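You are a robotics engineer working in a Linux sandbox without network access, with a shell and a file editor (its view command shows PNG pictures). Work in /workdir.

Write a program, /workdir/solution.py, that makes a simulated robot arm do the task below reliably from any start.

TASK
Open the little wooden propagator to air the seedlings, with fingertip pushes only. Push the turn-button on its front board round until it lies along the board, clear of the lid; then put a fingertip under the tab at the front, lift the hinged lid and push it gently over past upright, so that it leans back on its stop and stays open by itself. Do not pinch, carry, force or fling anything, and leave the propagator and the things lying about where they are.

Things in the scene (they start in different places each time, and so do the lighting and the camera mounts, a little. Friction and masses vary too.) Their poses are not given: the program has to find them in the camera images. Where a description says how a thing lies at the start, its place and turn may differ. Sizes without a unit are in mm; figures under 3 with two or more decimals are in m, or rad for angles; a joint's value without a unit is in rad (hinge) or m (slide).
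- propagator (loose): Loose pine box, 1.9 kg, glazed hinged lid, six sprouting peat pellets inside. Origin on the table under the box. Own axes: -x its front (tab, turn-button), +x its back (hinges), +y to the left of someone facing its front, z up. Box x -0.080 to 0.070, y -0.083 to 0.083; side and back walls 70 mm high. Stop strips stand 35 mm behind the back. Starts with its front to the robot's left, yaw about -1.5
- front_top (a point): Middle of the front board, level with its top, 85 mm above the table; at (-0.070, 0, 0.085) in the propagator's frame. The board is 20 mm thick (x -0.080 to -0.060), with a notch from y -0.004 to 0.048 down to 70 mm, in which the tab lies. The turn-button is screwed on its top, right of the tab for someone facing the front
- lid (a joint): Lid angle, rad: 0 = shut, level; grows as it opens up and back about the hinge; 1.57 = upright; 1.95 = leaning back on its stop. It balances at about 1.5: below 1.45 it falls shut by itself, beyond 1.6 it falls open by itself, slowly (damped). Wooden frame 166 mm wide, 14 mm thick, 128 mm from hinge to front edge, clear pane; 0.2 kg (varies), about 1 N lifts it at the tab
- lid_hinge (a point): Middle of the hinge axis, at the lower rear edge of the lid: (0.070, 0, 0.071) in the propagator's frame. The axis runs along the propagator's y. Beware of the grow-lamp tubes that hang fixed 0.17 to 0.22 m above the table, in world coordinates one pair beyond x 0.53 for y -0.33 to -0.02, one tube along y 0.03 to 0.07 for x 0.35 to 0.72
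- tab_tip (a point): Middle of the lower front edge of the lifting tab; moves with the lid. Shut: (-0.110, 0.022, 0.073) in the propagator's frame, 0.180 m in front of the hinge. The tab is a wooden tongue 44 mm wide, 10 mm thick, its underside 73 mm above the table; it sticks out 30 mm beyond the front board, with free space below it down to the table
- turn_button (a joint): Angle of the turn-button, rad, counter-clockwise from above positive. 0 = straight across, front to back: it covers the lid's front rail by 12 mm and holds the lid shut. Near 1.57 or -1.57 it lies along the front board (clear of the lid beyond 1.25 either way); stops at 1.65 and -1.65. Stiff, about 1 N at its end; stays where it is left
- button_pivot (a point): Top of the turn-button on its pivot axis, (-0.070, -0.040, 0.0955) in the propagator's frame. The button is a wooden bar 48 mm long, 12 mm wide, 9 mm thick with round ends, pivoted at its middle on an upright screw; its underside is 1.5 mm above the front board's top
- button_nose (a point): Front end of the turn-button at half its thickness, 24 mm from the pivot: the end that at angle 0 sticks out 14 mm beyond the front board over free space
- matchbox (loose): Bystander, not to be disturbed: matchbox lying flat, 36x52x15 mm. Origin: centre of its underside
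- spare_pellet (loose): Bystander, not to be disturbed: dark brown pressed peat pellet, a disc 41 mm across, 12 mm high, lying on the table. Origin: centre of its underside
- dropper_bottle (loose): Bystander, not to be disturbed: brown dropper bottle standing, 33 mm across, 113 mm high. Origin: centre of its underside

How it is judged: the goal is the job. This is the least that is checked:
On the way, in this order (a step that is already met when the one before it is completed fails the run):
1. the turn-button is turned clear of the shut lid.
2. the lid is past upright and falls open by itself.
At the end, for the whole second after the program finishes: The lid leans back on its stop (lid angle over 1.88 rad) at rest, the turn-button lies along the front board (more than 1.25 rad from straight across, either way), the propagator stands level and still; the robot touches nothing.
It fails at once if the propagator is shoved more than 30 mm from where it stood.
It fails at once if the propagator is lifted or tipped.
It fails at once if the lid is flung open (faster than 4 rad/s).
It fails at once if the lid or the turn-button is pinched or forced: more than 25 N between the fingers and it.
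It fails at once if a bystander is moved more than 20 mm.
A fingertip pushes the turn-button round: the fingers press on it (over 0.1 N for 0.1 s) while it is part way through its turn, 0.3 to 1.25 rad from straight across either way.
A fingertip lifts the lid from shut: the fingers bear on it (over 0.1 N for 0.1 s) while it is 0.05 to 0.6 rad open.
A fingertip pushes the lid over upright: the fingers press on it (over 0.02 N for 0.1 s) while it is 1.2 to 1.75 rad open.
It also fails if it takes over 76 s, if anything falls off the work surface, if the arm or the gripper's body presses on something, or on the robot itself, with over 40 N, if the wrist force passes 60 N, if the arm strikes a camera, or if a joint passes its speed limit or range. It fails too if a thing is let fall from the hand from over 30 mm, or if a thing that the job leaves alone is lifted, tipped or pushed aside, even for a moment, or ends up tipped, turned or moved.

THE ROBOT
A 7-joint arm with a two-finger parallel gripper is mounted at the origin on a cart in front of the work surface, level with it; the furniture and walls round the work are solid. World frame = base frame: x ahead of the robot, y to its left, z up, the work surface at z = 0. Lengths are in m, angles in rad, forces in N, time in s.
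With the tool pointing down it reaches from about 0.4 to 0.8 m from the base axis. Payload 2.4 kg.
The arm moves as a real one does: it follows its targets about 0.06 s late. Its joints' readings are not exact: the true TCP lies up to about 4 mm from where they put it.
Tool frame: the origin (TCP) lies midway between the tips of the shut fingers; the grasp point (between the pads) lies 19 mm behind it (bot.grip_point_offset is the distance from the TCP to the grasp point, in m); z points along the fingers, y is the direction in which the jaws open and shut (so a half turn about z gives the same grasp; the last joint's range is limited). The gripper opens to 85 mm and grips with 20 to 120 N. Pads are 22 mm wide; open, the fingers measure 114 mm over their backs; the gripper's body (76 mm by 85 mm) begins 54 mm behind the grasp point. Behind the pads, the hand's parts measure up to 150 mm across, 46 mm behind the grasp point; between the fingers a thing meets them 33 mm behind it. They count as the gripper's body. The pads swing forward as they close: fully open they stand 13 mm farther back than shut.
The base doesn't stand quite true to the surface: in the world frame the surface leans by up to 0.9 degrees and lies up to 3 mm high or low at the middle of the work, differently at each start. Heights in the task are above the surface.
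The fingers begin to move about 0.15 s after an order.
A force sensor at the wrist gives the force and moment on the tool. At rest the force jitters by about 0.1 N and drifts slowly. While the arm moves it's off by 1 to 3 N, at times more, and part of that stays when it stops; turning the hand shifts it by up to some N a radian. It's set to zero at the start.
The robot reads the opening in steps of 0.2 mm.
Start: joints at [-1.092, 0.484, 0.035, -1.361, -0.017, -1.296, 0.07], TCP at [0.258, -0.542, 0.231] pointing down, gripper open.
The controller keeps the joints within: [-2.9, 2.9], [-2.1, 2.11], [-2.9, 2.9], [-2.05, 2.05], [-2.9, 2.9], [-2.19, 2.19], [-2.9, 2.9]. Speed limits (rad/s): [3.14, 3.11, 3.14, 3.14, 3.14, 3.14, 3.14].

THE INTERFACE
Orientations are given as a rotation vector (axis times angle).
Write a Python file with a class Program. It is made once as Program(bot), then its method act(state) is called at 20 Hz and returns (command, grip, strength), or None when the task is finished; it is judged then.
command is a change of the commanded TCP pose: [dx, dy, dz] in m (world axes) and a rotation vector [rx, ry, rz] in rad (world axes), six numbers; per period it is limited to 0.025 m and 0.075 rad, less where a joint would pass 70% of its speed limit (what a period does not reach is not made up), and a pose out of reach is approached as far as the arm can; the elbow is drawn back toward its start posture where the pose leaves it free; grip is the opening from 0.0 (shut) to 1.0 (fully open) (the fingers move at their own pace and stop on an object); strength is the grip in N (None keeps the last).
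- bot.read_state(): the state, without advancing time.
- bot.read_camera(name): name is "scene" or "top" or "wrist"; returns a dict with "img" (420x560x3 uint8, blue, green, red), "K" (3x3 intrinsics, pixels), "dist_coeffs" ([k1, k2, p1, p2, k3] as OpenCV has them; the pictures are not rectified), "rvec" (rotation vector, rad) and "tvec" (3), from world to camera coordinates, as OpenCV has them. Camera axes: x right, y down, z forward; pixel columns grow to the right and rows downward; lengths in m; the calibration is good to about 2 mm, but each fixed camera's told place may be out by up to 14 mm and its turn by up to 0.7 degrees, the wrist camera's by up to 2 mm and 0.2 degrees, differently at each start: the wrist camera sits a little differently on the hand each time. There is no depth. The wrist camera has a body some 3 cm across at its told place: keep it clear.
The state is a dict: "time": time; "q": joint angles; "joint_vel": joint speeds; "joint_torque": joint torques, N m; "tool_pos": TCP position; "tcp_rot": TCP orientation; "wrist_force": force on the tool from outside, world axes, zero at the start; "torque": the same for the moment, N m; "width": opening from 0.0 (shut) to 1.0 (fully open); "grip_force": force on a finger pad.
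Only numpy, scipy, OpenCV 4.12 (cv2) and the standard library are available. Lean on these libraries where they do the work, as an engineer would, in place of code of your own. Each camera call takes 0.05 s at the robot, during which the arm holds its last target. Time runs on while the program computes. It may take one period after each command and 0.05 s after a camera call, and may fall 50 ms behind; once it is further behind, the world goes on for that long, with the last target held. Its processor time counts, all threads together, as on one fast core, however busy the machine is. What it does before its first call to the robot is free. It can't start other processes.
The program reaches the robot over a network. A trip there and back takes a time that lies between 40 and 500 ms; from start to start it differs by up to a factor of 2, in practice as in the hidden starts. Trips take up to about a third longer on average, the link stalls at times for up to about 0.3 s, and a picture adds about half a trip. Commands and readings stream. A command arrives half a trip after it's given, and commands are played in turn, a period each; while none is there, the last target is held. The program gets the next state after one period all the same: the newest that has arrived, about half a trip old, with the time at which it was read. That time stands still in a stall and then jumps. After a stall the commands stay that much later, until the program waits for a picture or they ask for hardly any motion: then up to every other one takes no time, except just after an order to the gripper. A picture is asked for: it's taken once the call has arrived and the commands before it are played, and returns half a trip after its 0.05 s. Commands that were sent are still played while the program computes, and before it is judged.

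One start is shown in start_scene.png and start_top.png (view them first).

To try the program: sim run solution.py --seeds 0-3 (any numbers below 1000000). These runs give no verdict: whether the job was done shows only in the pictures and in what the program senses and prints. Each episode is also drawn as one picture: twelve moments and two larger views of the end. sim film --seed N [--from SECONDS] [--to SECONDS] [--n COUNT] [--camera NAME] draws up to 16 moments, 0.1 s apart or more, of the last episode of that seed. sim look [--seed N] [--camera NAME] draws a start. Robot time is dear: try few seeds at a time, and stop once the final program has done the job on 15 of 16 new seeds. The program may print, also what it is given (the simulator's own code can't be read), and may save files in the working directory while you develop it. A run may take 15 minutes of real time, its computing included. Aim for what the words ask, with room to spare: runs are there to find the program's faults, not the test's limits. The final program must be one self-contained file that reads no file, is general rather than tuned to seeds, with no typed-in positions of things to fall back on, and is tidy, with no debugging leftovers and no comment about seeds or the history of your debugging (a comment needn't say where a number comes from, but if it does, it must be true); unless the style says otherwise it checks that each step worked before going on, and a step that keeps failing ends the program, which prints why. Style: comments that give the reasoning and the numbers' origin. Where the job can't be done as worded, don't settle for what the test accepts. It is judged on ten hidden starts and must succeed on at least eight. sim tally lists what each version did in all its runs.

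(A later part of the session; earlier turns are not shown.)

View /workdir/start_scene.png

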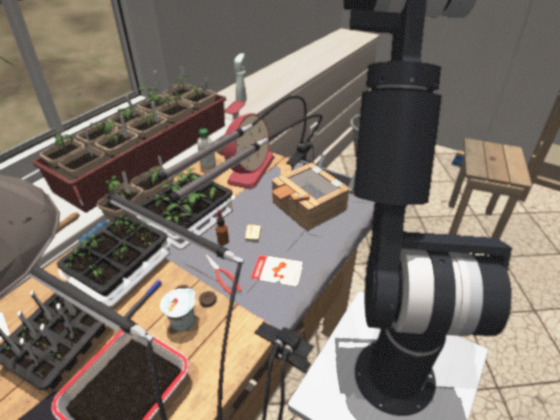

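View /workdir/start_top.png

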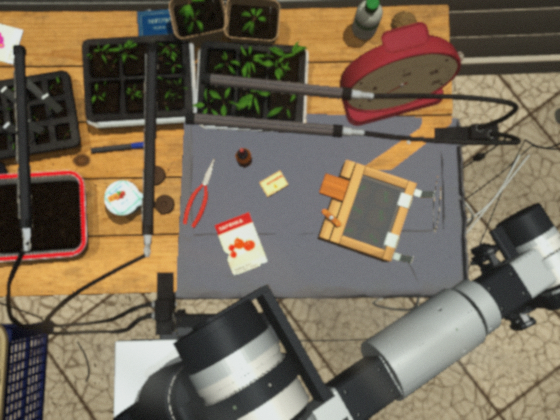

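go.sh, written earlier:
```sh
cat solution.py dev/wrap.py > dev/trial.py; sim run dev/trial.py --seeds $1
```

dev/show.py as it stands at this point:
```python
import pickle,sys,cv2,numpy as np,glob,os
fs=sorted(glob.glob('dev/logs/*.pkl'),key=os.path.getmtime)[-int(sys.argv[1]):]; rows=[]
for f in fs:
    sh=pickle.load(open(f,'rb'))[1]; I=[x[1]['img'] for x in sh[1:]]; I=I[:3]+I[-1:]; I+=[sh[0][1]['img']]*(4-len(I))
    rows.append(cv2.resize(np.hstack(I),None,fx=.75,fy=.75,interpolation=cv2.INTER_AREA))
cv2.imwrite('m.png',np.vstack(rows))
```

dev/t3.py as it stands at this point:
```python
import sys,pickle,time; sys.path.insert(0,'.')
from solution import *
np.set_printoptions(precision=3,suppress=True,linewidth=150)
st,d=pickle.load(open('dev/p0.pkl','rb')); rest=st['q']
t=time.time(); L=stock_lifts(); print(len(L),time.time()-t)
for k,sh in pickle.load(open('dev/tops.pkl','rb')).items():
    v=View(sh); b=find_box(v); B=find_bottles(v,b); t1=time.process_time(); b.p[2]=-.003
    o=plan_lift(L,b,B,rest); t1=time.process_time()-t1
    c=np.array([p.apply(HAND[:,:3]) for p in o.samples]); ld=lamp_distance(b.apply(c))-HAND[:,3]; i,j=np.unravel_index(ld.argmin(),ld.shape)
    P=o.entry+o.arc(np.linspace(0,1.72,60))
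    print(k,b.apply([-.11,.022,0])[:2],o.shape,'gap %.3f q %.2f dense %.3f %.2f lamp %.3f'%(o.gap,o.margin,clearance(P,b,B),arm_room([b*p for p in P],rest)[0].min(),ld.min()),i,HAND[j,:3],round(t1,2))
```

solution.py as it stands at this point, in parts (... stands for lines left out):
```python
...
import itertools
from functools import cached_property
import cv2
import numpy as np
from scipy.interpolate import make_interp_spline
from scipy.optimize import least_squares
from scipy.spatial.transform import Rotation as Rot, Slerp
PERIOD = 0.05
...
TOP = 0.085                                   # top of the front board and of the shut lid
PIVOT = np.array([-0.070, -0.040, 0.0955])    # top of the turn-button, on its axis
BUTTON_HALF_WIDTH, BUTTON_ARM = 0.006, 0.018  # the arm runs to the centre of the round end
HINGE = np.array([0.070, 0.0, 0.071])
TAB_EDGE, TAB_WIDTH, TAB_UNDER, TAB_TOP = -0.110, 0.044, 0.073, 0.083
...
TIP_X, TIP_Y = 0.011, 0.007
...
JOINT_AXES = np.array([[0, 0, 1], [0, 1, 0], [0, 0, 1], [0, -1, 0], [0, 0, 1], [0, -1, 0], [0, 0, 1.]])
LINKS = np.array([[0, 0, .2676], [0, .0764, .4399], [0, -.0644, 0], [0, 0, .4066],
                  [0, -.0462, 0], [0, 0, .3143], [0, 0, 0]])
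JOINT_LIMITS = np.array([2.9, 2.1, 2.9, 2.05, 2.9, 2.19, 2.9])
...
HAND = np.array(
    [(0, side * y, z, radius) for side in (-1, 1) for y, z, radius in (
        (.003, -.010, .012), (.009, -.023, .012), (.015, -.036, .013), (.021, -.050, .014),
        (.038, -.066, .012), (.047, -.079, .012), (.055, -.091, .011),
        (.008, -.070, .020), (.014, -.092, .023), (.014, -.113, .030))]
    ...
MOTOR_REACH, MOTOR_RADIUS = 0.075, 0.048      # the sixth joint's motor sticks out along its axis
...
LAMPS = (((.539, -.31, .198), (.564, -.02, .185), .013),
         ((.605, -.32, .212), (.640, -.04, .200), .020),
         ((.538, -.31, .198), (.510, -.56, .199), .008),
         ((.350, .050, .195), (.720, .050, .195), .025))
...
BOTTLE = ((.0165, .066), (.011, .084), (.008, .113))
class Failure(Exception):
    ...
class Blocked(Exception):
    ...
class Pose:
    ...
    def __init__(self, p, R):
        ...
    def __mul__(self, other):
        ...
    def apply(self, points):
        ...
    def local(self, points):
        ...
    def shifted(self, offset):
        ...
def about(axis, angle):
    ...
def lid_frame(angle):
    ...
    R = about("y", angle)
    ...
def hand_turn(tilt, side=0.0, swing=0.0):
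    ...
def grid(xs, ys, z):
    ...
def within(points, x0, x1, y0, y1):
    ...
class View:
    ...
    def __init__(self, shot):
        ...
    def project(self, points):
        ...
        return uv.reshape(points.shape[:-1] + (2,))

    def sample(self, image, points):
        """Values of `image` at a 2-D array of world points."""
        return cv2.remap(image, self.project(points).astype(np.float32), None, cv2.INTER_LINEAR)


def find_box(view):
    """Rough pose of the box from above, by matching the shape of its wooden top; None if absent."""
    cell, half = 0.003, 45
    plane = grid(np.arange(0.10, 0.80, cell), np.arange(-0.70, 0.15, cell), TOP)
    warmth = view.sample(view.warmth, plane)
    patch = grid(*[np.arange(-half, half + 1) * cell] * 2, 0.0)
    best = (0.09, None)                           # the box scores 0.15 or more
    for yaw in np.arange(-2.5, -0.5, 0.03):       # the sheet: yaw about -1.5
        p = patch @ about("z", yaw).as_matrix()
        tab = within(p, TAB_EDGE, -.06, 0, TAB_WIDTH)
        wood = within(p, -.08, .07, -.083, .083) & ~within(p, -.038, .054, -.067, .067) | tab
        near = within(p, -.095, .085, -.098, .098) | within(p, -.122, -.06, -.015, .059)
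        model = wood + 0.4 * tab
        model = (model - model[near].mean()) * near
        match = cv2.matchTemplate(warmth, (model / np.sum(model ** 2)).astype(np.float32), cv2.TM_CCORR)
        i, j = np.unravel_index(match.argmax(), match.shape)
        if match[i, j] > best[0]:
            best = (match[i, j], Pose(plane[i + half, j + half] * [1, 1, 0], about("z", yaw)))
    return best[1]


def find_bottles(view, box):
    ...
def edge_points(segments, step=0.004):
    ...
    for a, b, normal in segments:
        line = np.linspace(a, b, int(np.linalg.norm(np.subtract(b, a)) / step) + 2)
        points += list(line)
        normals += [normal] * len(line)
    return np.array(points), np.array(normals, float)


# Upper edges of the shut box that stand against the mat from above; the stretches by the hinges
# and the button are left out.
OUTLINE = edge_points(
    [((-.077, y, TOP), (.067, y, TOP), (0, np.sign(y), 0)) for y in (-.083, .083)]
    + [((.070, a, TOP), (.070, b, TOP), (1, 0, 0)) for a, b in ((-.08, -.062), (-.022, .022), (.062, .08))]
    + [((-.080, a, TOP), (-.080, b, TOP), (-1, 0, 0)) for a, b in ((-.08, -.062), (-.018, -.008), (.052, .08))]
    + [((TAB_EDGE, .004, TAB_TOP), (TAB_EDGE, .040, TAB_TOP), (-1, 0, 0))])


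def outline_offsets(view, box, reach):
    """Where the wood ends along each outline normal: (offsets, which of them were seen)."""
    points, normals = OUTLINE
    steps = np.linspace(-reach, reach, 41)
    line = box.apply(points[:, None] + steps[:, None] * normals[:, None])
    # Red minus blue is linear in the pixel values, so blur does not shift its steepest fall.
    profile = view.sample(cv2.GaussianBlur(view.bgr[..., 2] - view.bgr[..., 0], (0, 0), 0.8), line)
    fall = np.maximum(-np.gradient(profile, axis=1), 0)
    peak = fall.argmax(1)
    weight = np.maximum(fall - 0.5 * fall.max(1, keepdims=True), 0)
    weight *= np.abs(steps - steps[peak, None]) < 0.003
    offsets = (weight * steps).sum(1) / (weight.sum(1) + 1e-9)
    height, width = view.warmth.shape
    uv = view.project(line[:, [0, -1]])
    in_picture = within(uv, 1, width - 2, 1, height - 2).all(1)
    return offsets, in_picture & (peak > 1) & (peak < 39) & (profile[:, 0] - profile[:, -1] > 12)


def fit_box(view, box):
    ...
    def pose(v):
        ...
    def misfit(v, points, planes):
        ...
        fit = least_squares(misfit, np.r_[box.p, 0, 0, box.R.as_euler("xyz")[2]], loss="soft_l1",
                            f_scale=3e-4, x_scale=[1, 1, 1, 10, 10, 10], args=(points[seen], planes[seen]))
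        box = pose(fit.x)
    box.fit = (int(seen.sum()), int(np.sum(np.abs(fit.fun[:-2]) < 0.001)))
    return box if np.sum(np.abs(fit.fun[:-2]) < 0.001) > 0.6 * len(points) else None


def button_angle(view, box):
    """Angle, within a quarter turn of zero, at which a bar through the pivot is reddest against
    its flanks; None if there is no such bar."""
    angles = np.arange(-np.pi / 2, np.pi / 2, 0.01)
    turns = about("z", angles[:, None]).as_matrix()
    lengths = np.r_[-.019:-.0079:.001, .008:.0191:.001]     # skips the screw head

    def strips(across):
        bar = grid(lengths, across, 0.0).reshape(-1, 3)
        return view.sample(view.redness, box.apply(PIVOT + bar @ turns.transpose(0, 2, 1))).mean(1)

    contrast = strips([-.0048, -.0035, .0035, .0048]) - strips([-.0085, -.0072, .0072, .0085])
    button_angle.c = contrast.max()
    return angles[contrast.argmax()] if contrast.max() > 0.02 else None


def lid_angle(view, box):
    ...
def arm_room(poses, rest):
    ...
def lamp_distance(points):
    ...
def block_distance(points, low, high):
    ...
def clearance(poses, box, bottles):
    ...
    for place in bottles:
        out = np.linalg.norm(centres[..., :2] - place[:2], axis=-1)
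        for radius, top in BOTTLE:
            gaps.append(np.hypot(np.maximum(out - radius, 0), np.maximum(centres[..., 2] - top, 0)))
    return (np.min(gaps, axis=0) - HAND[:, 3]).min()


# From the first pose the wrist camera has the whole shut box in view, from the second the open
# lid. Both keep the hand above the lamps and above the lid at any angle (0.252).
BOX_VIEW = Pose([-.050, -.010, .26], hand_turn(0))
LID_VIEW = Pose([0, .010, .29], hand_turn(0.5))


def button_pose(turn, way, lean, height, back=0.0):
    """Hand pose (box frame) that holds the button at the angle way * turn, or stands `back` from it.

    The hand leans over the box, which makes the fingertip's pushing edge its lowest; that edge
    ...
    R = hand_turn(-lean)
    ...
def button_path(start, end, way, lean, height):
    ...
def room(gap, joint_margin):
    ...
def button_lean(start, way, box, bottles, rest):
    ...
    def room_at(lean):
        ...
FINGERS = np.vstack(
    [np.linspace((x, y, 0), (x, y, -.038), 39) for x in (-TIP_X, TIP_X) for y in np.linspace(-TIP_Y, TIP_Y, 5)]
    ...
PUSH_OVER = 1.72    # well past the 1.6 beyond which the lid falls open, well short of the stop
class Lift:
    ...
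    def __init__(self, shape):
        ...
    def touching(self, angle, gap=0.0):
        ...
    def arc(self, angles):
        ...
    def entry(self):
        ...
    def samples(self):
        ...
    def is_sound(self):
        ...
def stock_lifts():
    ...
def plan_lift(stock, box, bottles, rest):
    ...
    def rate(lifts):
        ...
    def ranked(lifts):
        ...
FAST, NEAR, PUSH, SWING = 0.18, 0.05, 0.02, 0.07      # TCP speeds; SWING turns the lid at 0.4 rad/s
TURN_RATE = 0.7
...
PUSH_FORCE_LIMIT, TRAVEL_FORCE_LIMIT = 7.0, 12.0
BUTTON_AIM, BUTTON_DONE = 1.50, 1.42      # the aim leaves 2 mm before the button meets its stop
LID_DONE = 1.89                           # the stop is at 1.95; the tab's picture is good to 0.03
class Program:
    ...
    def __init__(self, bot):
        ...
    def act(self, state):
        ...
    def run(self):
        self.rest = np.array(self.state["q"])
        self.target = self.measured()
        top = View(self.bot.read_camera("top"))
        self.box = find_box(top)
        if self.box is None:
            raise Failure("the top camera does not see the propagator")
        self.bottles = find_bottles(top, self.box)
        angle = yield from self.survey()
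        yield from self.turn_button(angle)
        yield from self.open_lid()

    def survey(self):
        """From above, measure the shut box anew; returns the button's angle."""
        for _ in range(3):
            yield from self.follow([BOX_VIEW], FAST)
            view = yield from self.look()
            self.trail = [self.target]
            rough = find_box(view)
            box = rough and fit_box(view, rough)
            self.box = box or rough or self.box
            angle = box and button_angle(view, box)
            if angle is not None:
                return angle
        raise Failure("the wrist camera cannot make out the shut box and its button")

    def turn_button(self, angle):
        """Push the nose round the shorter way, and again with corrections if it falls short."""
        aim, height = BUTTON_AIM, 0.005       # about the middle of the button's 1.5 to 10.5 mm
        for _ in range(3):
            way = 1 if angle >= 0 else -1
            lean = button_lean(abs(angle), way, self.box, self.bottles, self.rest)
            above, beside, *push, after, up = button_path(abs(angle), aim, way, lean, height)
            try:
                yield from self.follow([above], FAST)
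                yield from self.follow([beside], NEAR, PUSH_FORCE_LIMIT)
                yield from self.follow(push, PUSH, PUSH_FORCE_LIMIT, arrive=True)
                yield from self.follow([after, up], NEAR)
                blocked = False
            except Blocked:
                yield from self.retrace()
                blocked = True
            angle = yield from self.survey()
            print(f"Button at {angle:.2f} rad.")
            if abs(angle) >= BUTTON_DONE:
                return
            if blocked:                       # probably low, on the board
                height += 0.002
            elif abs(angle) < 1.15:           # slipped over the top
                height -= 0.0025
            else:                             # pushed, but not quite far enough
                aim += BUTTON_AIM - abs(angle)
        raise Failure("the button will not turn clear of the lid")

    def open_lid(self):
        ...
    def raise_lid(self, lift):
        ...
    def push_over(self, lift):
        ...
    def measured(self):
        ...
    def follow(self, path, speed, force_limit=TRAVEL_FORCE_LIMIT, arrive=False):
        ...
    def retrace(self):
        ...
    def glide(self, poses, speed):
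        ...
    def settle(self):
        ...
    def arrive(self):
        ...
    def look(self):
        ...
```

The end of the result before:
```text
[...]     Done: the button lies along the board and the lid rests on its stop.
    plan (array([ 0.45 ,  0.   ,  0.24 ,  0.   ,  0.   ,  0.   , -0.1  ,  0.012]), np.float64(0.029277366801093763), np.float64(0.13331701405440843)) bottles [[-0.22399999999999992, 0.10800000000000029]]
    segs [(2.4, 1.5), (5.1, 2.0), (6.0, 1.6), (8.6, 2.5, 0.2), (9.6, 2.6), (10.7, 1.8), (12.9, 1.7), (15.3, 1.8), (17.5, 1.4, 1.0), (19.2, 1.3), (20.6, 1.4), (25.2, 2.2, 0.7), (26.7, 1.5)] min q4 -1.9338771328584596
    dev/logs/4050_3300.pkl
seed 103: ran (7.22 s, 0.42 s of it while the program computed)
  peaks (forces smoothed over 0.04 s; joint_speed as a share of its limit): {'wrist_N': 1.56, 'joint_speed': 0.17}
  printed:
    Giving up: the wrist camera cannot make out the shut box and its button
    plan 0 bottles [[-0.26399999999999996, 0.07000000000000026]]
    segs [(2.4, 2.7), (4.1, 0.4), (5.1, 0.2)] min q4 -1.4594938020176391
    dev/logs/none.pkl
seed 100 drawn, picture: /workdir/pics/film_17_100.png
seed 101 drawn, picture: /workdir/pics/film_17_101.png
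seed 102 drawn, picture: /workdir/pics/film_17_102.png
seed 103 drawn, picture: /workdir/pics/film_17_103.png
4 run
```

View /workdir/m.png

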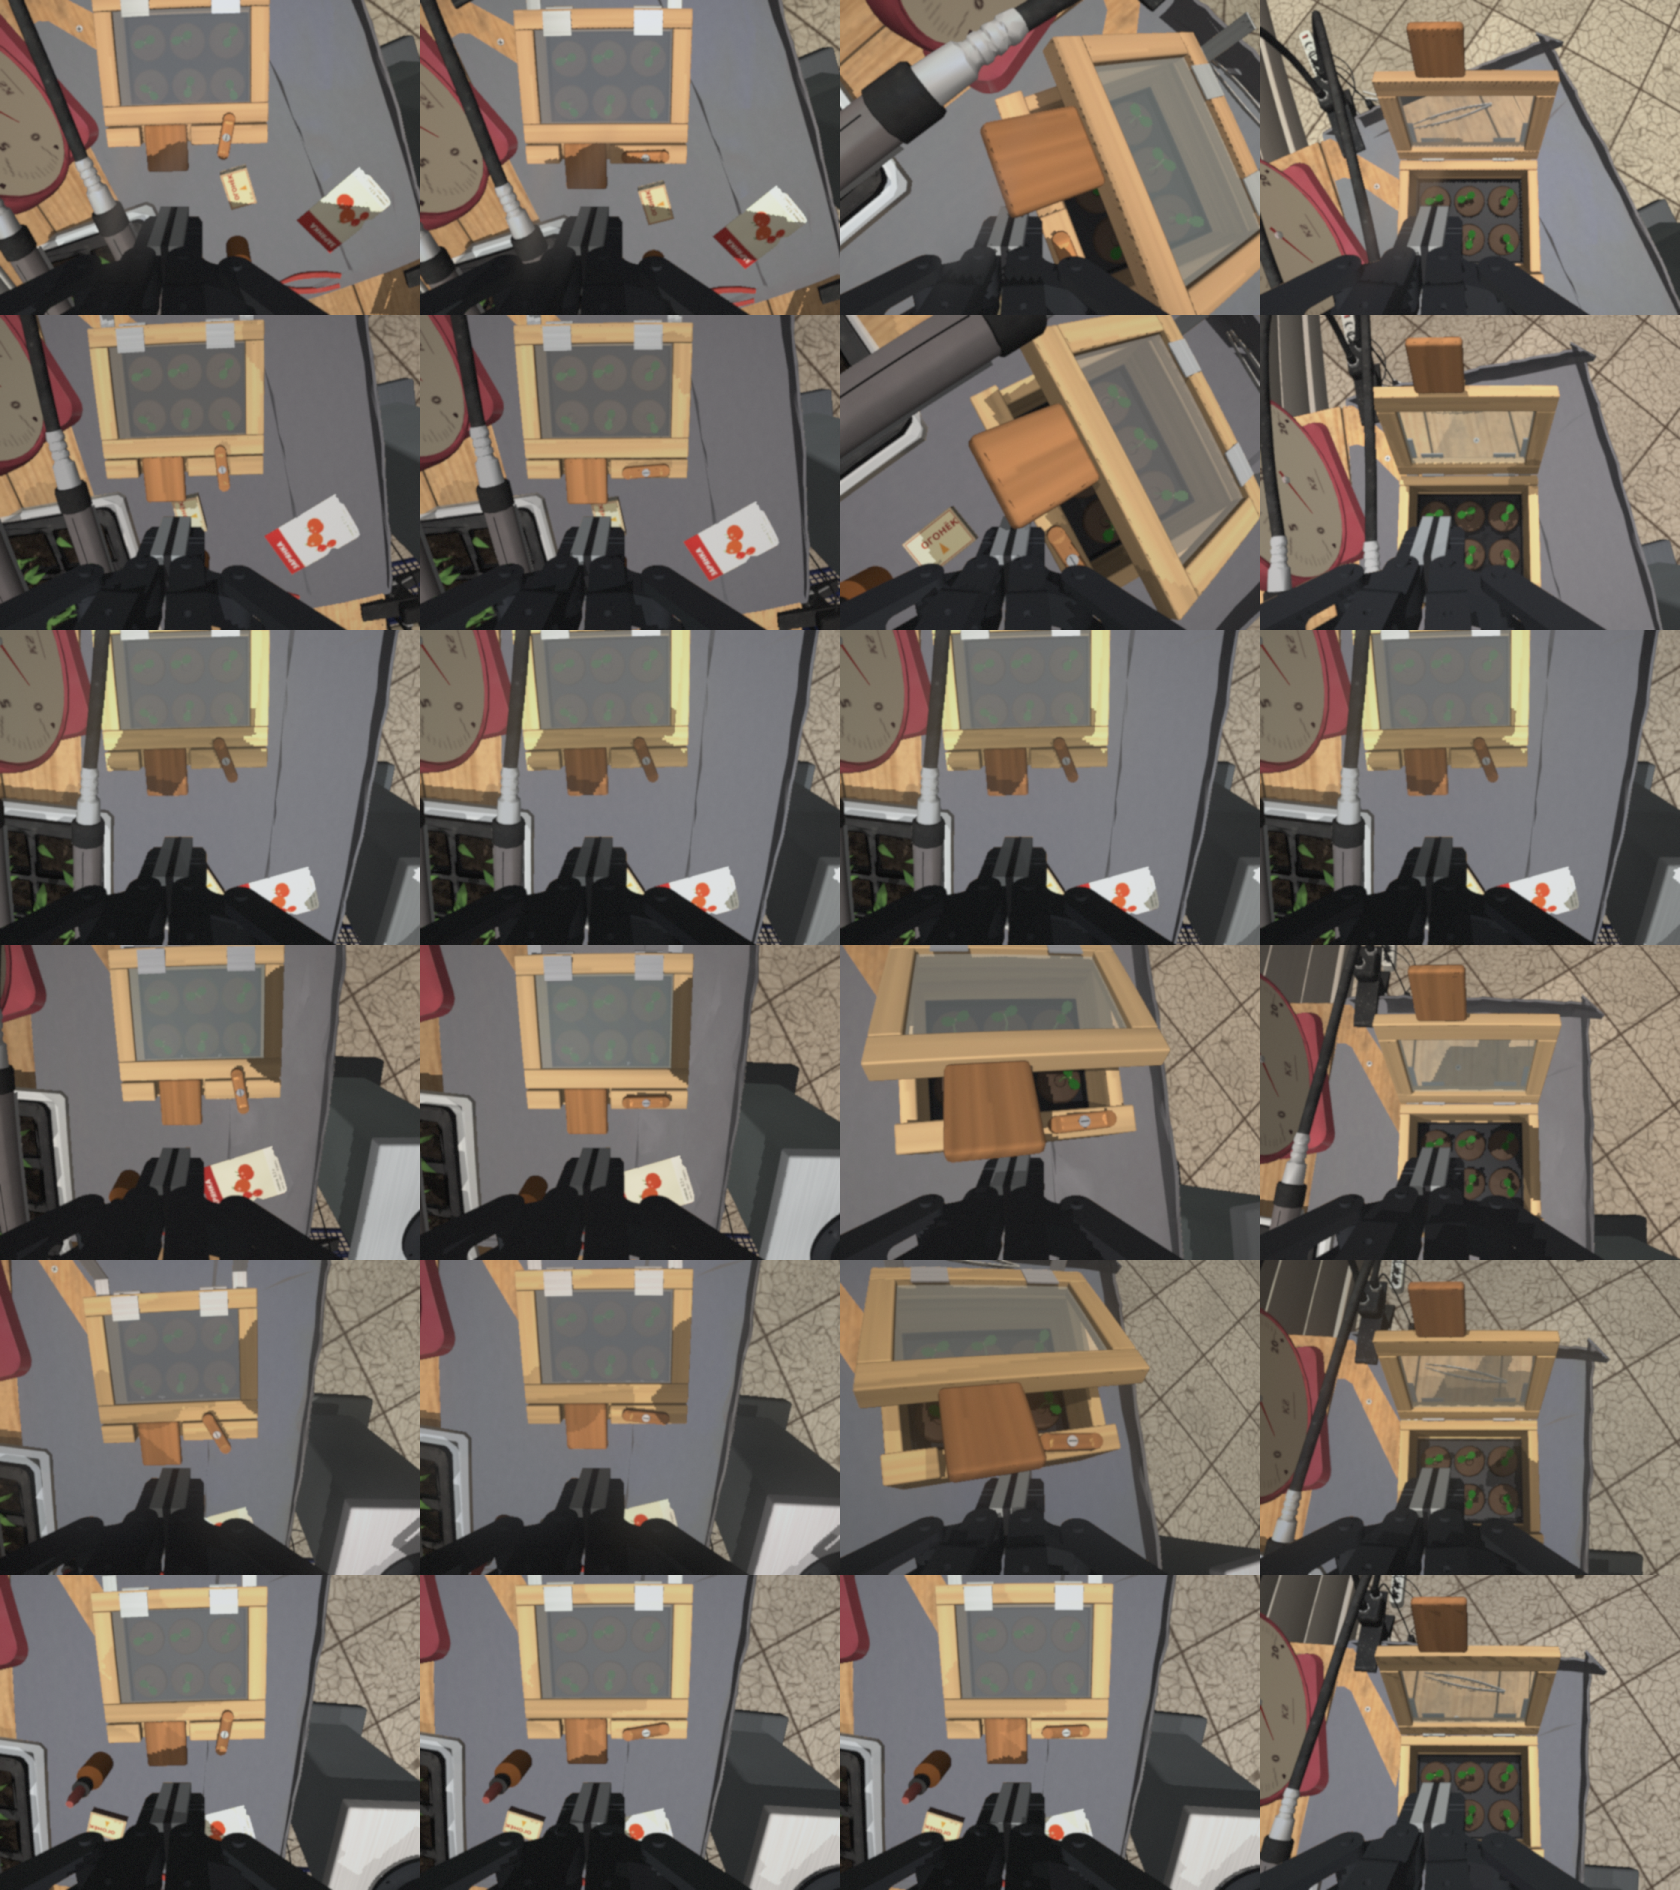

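```bash
cd /workdir; cat solution.py > dev/probe4.py; cat >> dev/probe4.py <<'E'
np.set_printoptions(precision=4,suppress=True)
_P=Program
class Program(_P):
    def touch(s,d,off):
        yield from s.settle()
        for i in range(4): yield np.zeros(6)
        f0=s.state['wrist_force']; d=s.box.R.apply(d); L=[]
        for i in range(90):
            f=-(s.state['wrist_force']-f0)@d
            L.append((*s.box.local(s.measured().apply(off))*1000,f))
            if f>1.5: break
            s.target=s.target.shifted(d*.00012); yield np.r_[d*.00012,0,0,0]
        print(np.array(L)[-3:].round(2).tolist())
        yield from s.glide([s.target.shifted(-.008*d)],.05)
    def turn_button(s,a):
        print(s.box.p,s.box.R.as_euler('xyz'))
        yield from s.follow([Pose([-.07,-.072,.12],hand_turn(-.3))],FAST)
        yield from s.follow([Pose([-.08,-.072,.096],hand_turn(-.3))],NEAR)
        yield from s.touch([0,0,-1],[.011,0,0])
        yield from s.follow([Pose([-.126,.022,.11],hand_turn(0))],FAST)
        yield from s.follow([Pose([-.126,.022,.075],hand_turn(0))],NEAR)
        yield from s.touch([1,0,0],[.011,0,0])
    def open_lid(s):
        yield np.zeros(6)
E
for s in 102 101 100; do sim run dev/probe4.py --seeds $s; done
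cat > dev/t12.py <<'E'
import sys,pickle; sys.path.insert(0,'.')
from solution import *
log,shots,boxes,segs=pickle.load(open('dev/logs/none.pkl','rb'))
b=find_box(View(shots[0][1])); print(b.p,b.R.as_euler('xyz'))
r=find_box(View(shots[1][1])); print(r and (r.p,r.R.as_euler('xyz')))
E
python3 dev/t12.py
```

```text
seed 102: ran (15.87 s, 0.18 s of it while the program computed)
  peaks (forces smoothed over 0.04 s; joint_speed as a share of its limit): {'wrist_N': 7.38, 'joint_speed': 0.27}
  printed:
    [ 0.405  -0.3301 -0.008 ] [-0.0002 -0.0007 -1.5167]
    [[-69.49, -72.0, 88.58, 0.46], [-69.49, -72.0, 88.52, 1.24], [-69.49, -71.99, 88.47, 2.19]]
    [[-110.61, 22.07, 75.0, 0.93], [-110.6, 22.07, 74.99, 1.3], [-110.59, 22.07, 74.99, 1.8]]
    Done: the button lies along the board and the lid rests on its stop.
seed 102 drawn, picture: /workdir/pics/film_18_102.png
1 run
seed 101: ran (18.29 s, 0.24 s of it while the program computed)
  peaks (forces smoothed over 0.04 s; joint_speed as a share of its limit): {'wrist_N': 8.33, 'joint_speed': 0.27}
  printed:
    [ 0.3971 -0.3588 -0.0029] [ 0.007  -0.0251 -1.4546]
    [[-69.51, -71.94, 85.15, 0.23], [-69.51, -71.95, 85.06, 0.9], [-69.51, -71.94, 85.02, 1.53]]
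    [[-108.82, 22.21, 75.01, 1.11], [-108.81, 22.21, 75.0, 1.4], [-108.8, 22.21, 75.0, 1.64]]
    Done: the button lies along the board and the lid rests on its stop.
seed 101 drawn, picture: /workdir/pics/film_19_101.png
1 run
seed 100: ran (17.6 s, 0.16 s of it while the program computed)
  peaks (forces smoothed over 0.04 s; joint_speed as a share of its limit): {'wrist_N': 8.02, 'joint_speed': 0.25}
  printed:
    [ 0.4023 -0.3684 -0.0029] [-0.0117 -0.0113 -1.4694]
    [[-69.47, -72.0, 85.92, 0.61], [-69.47, -71.99, 85.87, 1.4], [-69.46, -71.99, 85.82, 2.3]]
    [[-108.69, 22.2, 75.02, 0.78], [-108.68, 22.21, 75.01, 1.2], [-108.66, 22.21, 75.0, 1.77]]
    Done: the button lies along the board and the lid rests on its stop.
seed 100 drawn, picture: /workdir/pics/film_20_100.png
1 run
[ 0.481 -0.37   0.   ] [ 0.    0.   -1.51]
None
```

```bash
cd /workdir; python3 - <<'E'
s=open('solution.py').read()
def rep(a,b):
    global s
    assert s.count(a)==1,a
    s=s.replace(a,b)
def cut(a,b,new):
    global s
    i=s.index(a); j=s.index(b,i) if b else len(s)
    s=s[:i]+new+s[j:]
cut('def find_box','        p = patch @','''def find_box(view, centre, yaw, distance, turn):
    """Rough pose of the box, within `distance` of `centre` and `turn` of `yaw`, by matching the
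    shape of its wooden top from above; None if nothing there is like it."""
    cell, half = 0.003, 45
    span = np.arange(-distance - half * cell, distance + (half + 1) * cell, cell)
    plane = grid(centre[0] + span, centre[1] + span, TOP)
    warmth = view.sample(view.warmth, plane)
    patch = grid(*[np.arange(-half, half + 1) * cell] * 2, 0.0)
    best = (0.05, None)       # the match is the wood's warmth above its surroundings, mostly over 0.1
    for yaw in yaw + np.arange(-turn, turn, 0.03):
''')
rep('''about("z", yaw)))
    return best[1]''','''about("z", yaw)))
    find_box.c = best[0]
    return best[1]''')
cut('# Upper edges of the shut box','def outline_offsets','''# Upper edges of the shut box that stand against the mat from above, without the stretches by the
# hinges and the button. The lid's and the tab's edges are rounded and appear 0.4 mm further in
# (checked by touching the box with the fingertip).
OUTLINE = edge_points(
    [((-.077, y, TOP), (.067, y, TOP), (0, np.sign(y), 0)) for y in (-.0826, .0826)]
    + [((.0696, a, TOP), (.0696, b, TOP), (1, 0, 0)) for a, b in ((-.08, -.062), (-.022, .022), (.062, .08))]
    + [((-.080, a, TOP), (-.080, b, TOP), (-1, 0, 0)) for a, b in ((-.08, -.062), (-.018, -.008), (.052, .08))]
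    + [((-.1096, .004, TAB_TOP), (-.1096, .040, TAB_TOP), (-1, 0, 0))])


''')
cut("    box.fit = ","def button_angle","""    # The height comes from the box's apparent size, so all four sides must have been found.
    fitting = normals[seen][np.abs(fit.fun[:-2]) < 0.001]
    sides = [np.sum(fitting @ side > 0.5) for side in ((1, 0, 0), (-1, 0, 0), (0, 1, 0), (0, -1, 0))]
    box.fit = np.array(sides)
    return box if min(sides) >= 8 and len(fitting) > 0.6 * len(points) else None


""")
cut("# From the first pose the wrist","LID_VIEW =","""# From these poses the wrist camera sees the whole shut box (the later ones look past the lamp or
# a shadow from another side) and the open lid. They are above the lamps and the lid's sweep (0.252).
BOX_VIEWS = [Pose([x, y, .26], hand_turn(0)) for x, y in ((-.04, -.02), (-.04, -.055), (-.03, .01), (-.05, -.04))]
""")
rep("self.box = find_box(top)","self.box = find_box(top, (0.45, -0.25), -1.5, 0.3, 1.0)      # anywhere in reach, front to the left")
cut("        for _ in range(3):\n            yield from self.follow([BOX_VIEW]","            box = rough and","""        for pose in BOX_VIEWS:
            yield from self.follow([pose], FAST)
            view = yield from self.look()
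            self.trail = [self.target]
            # The top camera's errors add up to 30 mm at the table, or a little more.
            rough = find_box(view, self.box.p, self.box.R.as_euler("xyz")[2], 0.045, 0.12)
""")
open('solution.py','w').write(s)
E
cat > dev/t12.py <<'E'
import sys,pickle,glob; sys.path.insert(0,'.')
from solution import *
np.set_printoptions(precision=4,suppress=True,linewidth=200)
for f in sorted(glob.glob('dev/logs/*.pkl')):
    log,shots,boxes,segs=pickle.load(open(f,'rb'))
    b=find_box(View(shots[0][1]),(0.45, -0.25), -1.5, 0.3, 1.0); c=find_box.c
    for i in (1,2):
        v=View(shots[i][1]); r=find_box(v,b.p,b.R.as_euler('xyz')[2],.045,.12); x=r and fit_box(v,r)
        print(f[9:],round(c,2),round(find_box.c,2),r.p-b.p,x and (x.p,x.R.as_euler('xyz'),x.fit))
print([round(find_box(View(sh),(0.45, -0.25), -1.5, 0.3, 1.0).p[0],2) for sh in pickle.load(open('dev/tops.pkl','rb')).values()])
E
python3 dev/t12.py; sh dev/go.sh 103; python3 dev/show.py 1
```

View /workdir/m.png

```text
3971_3588.pkl 0.18 0.13 [0.003 0.003 0.   ] (array([ 0.3973, -0.3592, -0.0015]), array([ 0.0107, -0.0267, -1.4552]), array([22, 30, 28, 38]))
3971_3588.pkl 0.18 0.13 [0.003 0.003 0.   ] (array([ 0.397 , -0.3598, -0.0014]), array([ 0.0054, -0.0358, -1.4553]), array([22, 30, 28, 38]))
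4023_3685.pkl 0.19 0.14 [0.006 0.018 0.   ] (array([ 0.4023, -0.369 , -0.0015]), array([-0.008 , -0.0142, -1.4701]), array([21, 30, 30, 38]))
4023_3685.pkl 0.19 0.14 [0.006 0.018 0.   ] (array([ 0.4024, -0.3691, -0.0016]), array([-0.0109, -0.0161, -1.4698]), array([23, 30, 27, 38]))
4050_3300.pkl 0.18 0.13 [-0.012 -0.009  0.   ] None
4050_3300.pkl 0.18 0.13 [-0.012 -0.009  0.   ] (array([ 0.4046, -0.3303, -0.0064]), array([-0.0025, -0.0014, -1.5159]), array([24, 30, 36, 38]))
4071_3381.pkl 0.2 0.13 [0.018 0.003 0.   ] (array([ 0.407 , -0.3386, -0.0046]), array([ 0.0043, -0.0121, -1.7791]), array([25, 30, 33, 38]))
4071_3381.pkl 0.2 0.13 [0.018 0.    0.   ] (array([ 0.4069, -0.3389, -0.0047]), array([ 0.0032, -0.0123, -1.7791]), array([25, 29, 36, 38]))
4291_3558.pkl 0.22 0.15 [-0.006 -0.003  0.   ] (array([ 0.4291, -0.3563,  0.0002]), array([ 0.0021, -0.02  , -1.5159]), array([22, 30, 37, 38]))
4291_3558.pkl 0.22 0.15 [-0.006 -0.003  0.   ] (array([ 0.4293, -0.356 ,  0.0002]), array([ 0.0067, -0.0163, -1.5155]), array([22, 30, 37, 38]))
4320_3700.pkl 0.17 0.13 [0.009 0.003 0.   ] (array([ 0.432 , -0.3704, -0.0027]), array([-0.0017, -0.0198, -1.5843]), array([21, 30, 34, 38]))
4320_3700.pkl 0.17 0.14 [0.009 0.003 0.   ] (array([ 0.4319, -0.3708, -0.0023]), array([-0.0034, -0.0261, -1.5826]), array([21, 29, 33, 38]))
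4566_3733.pkl 0.22 0.12 [-0.006 -0.018  0.   ] None
4566_3733.pkl 0.22 0.13 [-0.006 -0.018  0.   ] (array([ 0.4562, -0.3738, -0.0029]), array([ 0.0034, -0.0089, -1.9664]), array([25, 30, 29, 38]))
4567_3731.pkl 0.22 0.12 [-0.006 -0.018  0.   ] None
4567_3731.pkl 0.22 0.13 [-0.006 -0.018  0.   ] (array([ 0.4566, -0.3735, -0.0031]), array([ 0.008 , -0.0045, -1.9662]), array([25, 30, 30, 38]))
4581_4050.pkl 0.15 0.11 [ 0.003 -0.009  0.   ] (array([ 0.458 , -0.4054, -0.0051]), array([ 0.0025,  0.0006, -1.9687]), array([19, 30, 31, 38]))
4581_4050.pkl 0.15 0.11 [ 0.003 -0.009  0.   ] (array([ 0.4578, -0.405 , -0.005 ]), array([-0.001 ,  0.0058, -1.9682]), array([25, 30, 31, 38]))
4641_3375.pkl 0.17 0.12 [0.003 0.    0.   ] (array([ 0.4641, -0.338 , -0.0027]), array([-0.006 , -0.0172, -1.7755]), array([22, 29, 38, 38]))
4641_3375.pkl 0.17 0.13 [0.003 0.    0.   ] (array([ 0.4643, -0.3378, -0.0029]), array([-0.0042, -0.0122, -1.7732]), array([23, 30, 38, 38]))
4642_3377.pkl 0.17 0.12 [0.003 0.    0.   ] (array([ 0.4642, -0.3382, -0.0028]), array([-0.0054, -0.0187, -1.7754]), array([23, 30, 38, 38]))
4642_3377.pkl 0.17 0.13 [0.003 0.    0.   ] (array([ 0.4642, -0.3384, -0.0028]), array([-0.0049, -0.0183, -1.7712]), array([22, 30, 38, 38]))
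none.pkl 0.16 0.09 [ 0.    -0.027  0.   ] None
none.pkl 0.16 0.09 [ 0.    -0.027  0.   ] None
[np.float64(0.41), np.float64(0.44), np.float64(0.42), np.float64(0.43), np.float64(0.38), np.float64(0.37), np.float64(0.38), np.float64(0.41), np.float64(0.38), np.float64(0.43), np.float64(0.44), np.float64(0.46), np.float64(0.44), np.float64(0.44), np.float64(0.38), np.float64(0.45), np.float64(0.42), np.float64(0.41), np.float64(0.43), np.float64(0.41), np.float64(0.44), np.float64(0.44), np.float64(0.48), np.float64(0.41), np.float64(0.44), np.float64(0.41), np.float64(0.44), np.float64(0.46), np.float64(0.38), np.float64(0.46), np.float64(0.43), np.float64(0.39), np.float64(0.47), np.float64(0.42), np.float64(0.43), np.float64(0.38), np.float64(0.43), np.float64(0.37), np.float64(0.38), np.float64(0.44), np.float64(0.43), np.float64(0.41), np.float64(0.43), np.float64(0.43), np.float64(0.44), np.float64(0.45)]
seed 103: ran (36.24 s, 1.75 s of it while the program computed)
  peaks (forces smoothed over 0.04 s; joint_speed as a share of its limit): {'wrist_N': 2.28, 'joint_speed': 0.22}
  printed:
    t 5.1 box [ 0.4836 -0.3955 -0.0035] [ 0.0065 -0.0076 -1.4889] [25 30 33 38] button 0.36 0.09705162
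    lean 0.12
    t 13.2 box [ 0.4837 -0.3967 -0.003 ] [ 0.0056 -0.0186 -1.4882] [21 30 17 38] button 1.45 0.07041673
    Button at 1.45 rad.
    mid 0.5 0.8788952706831236
    lid 1.95 0.8876874782002093
    lid 1.95 0.8887918994413407
    Done: the button lies along the board and the lid rests on its stop.
    plan (array([ 0.397 , -0.4101,  0.0752,  0.0889, -0.0057, -0.0875, -0.1009,  0.0079]), np.float64(0.01450889388056056), np.float64(0.08094398356305832)) bottles [[-0.26399999999999996, 0.07000000000000026]]
    segs [(2.3, 2.6), (4.2, 1.4), (6.4, 2.4), (7.3, 1.2), (10.0, 2.0, 0.3), (11.0, 1.9), (12.2, 2.1), (15.4, 1.5), (20.1, 2.5), (22.5, 1.0, 1.0), (24.5, 1.6), (25.9, 1.6), (31.3, 2.0, 0.7), (32.8, 1.3)] min q4 -1.9837593539997451
    dev/logs/4836_3955.pkl
seed 103 drawn, picture: /workdir/pics/film_21_103.png
1 run
```

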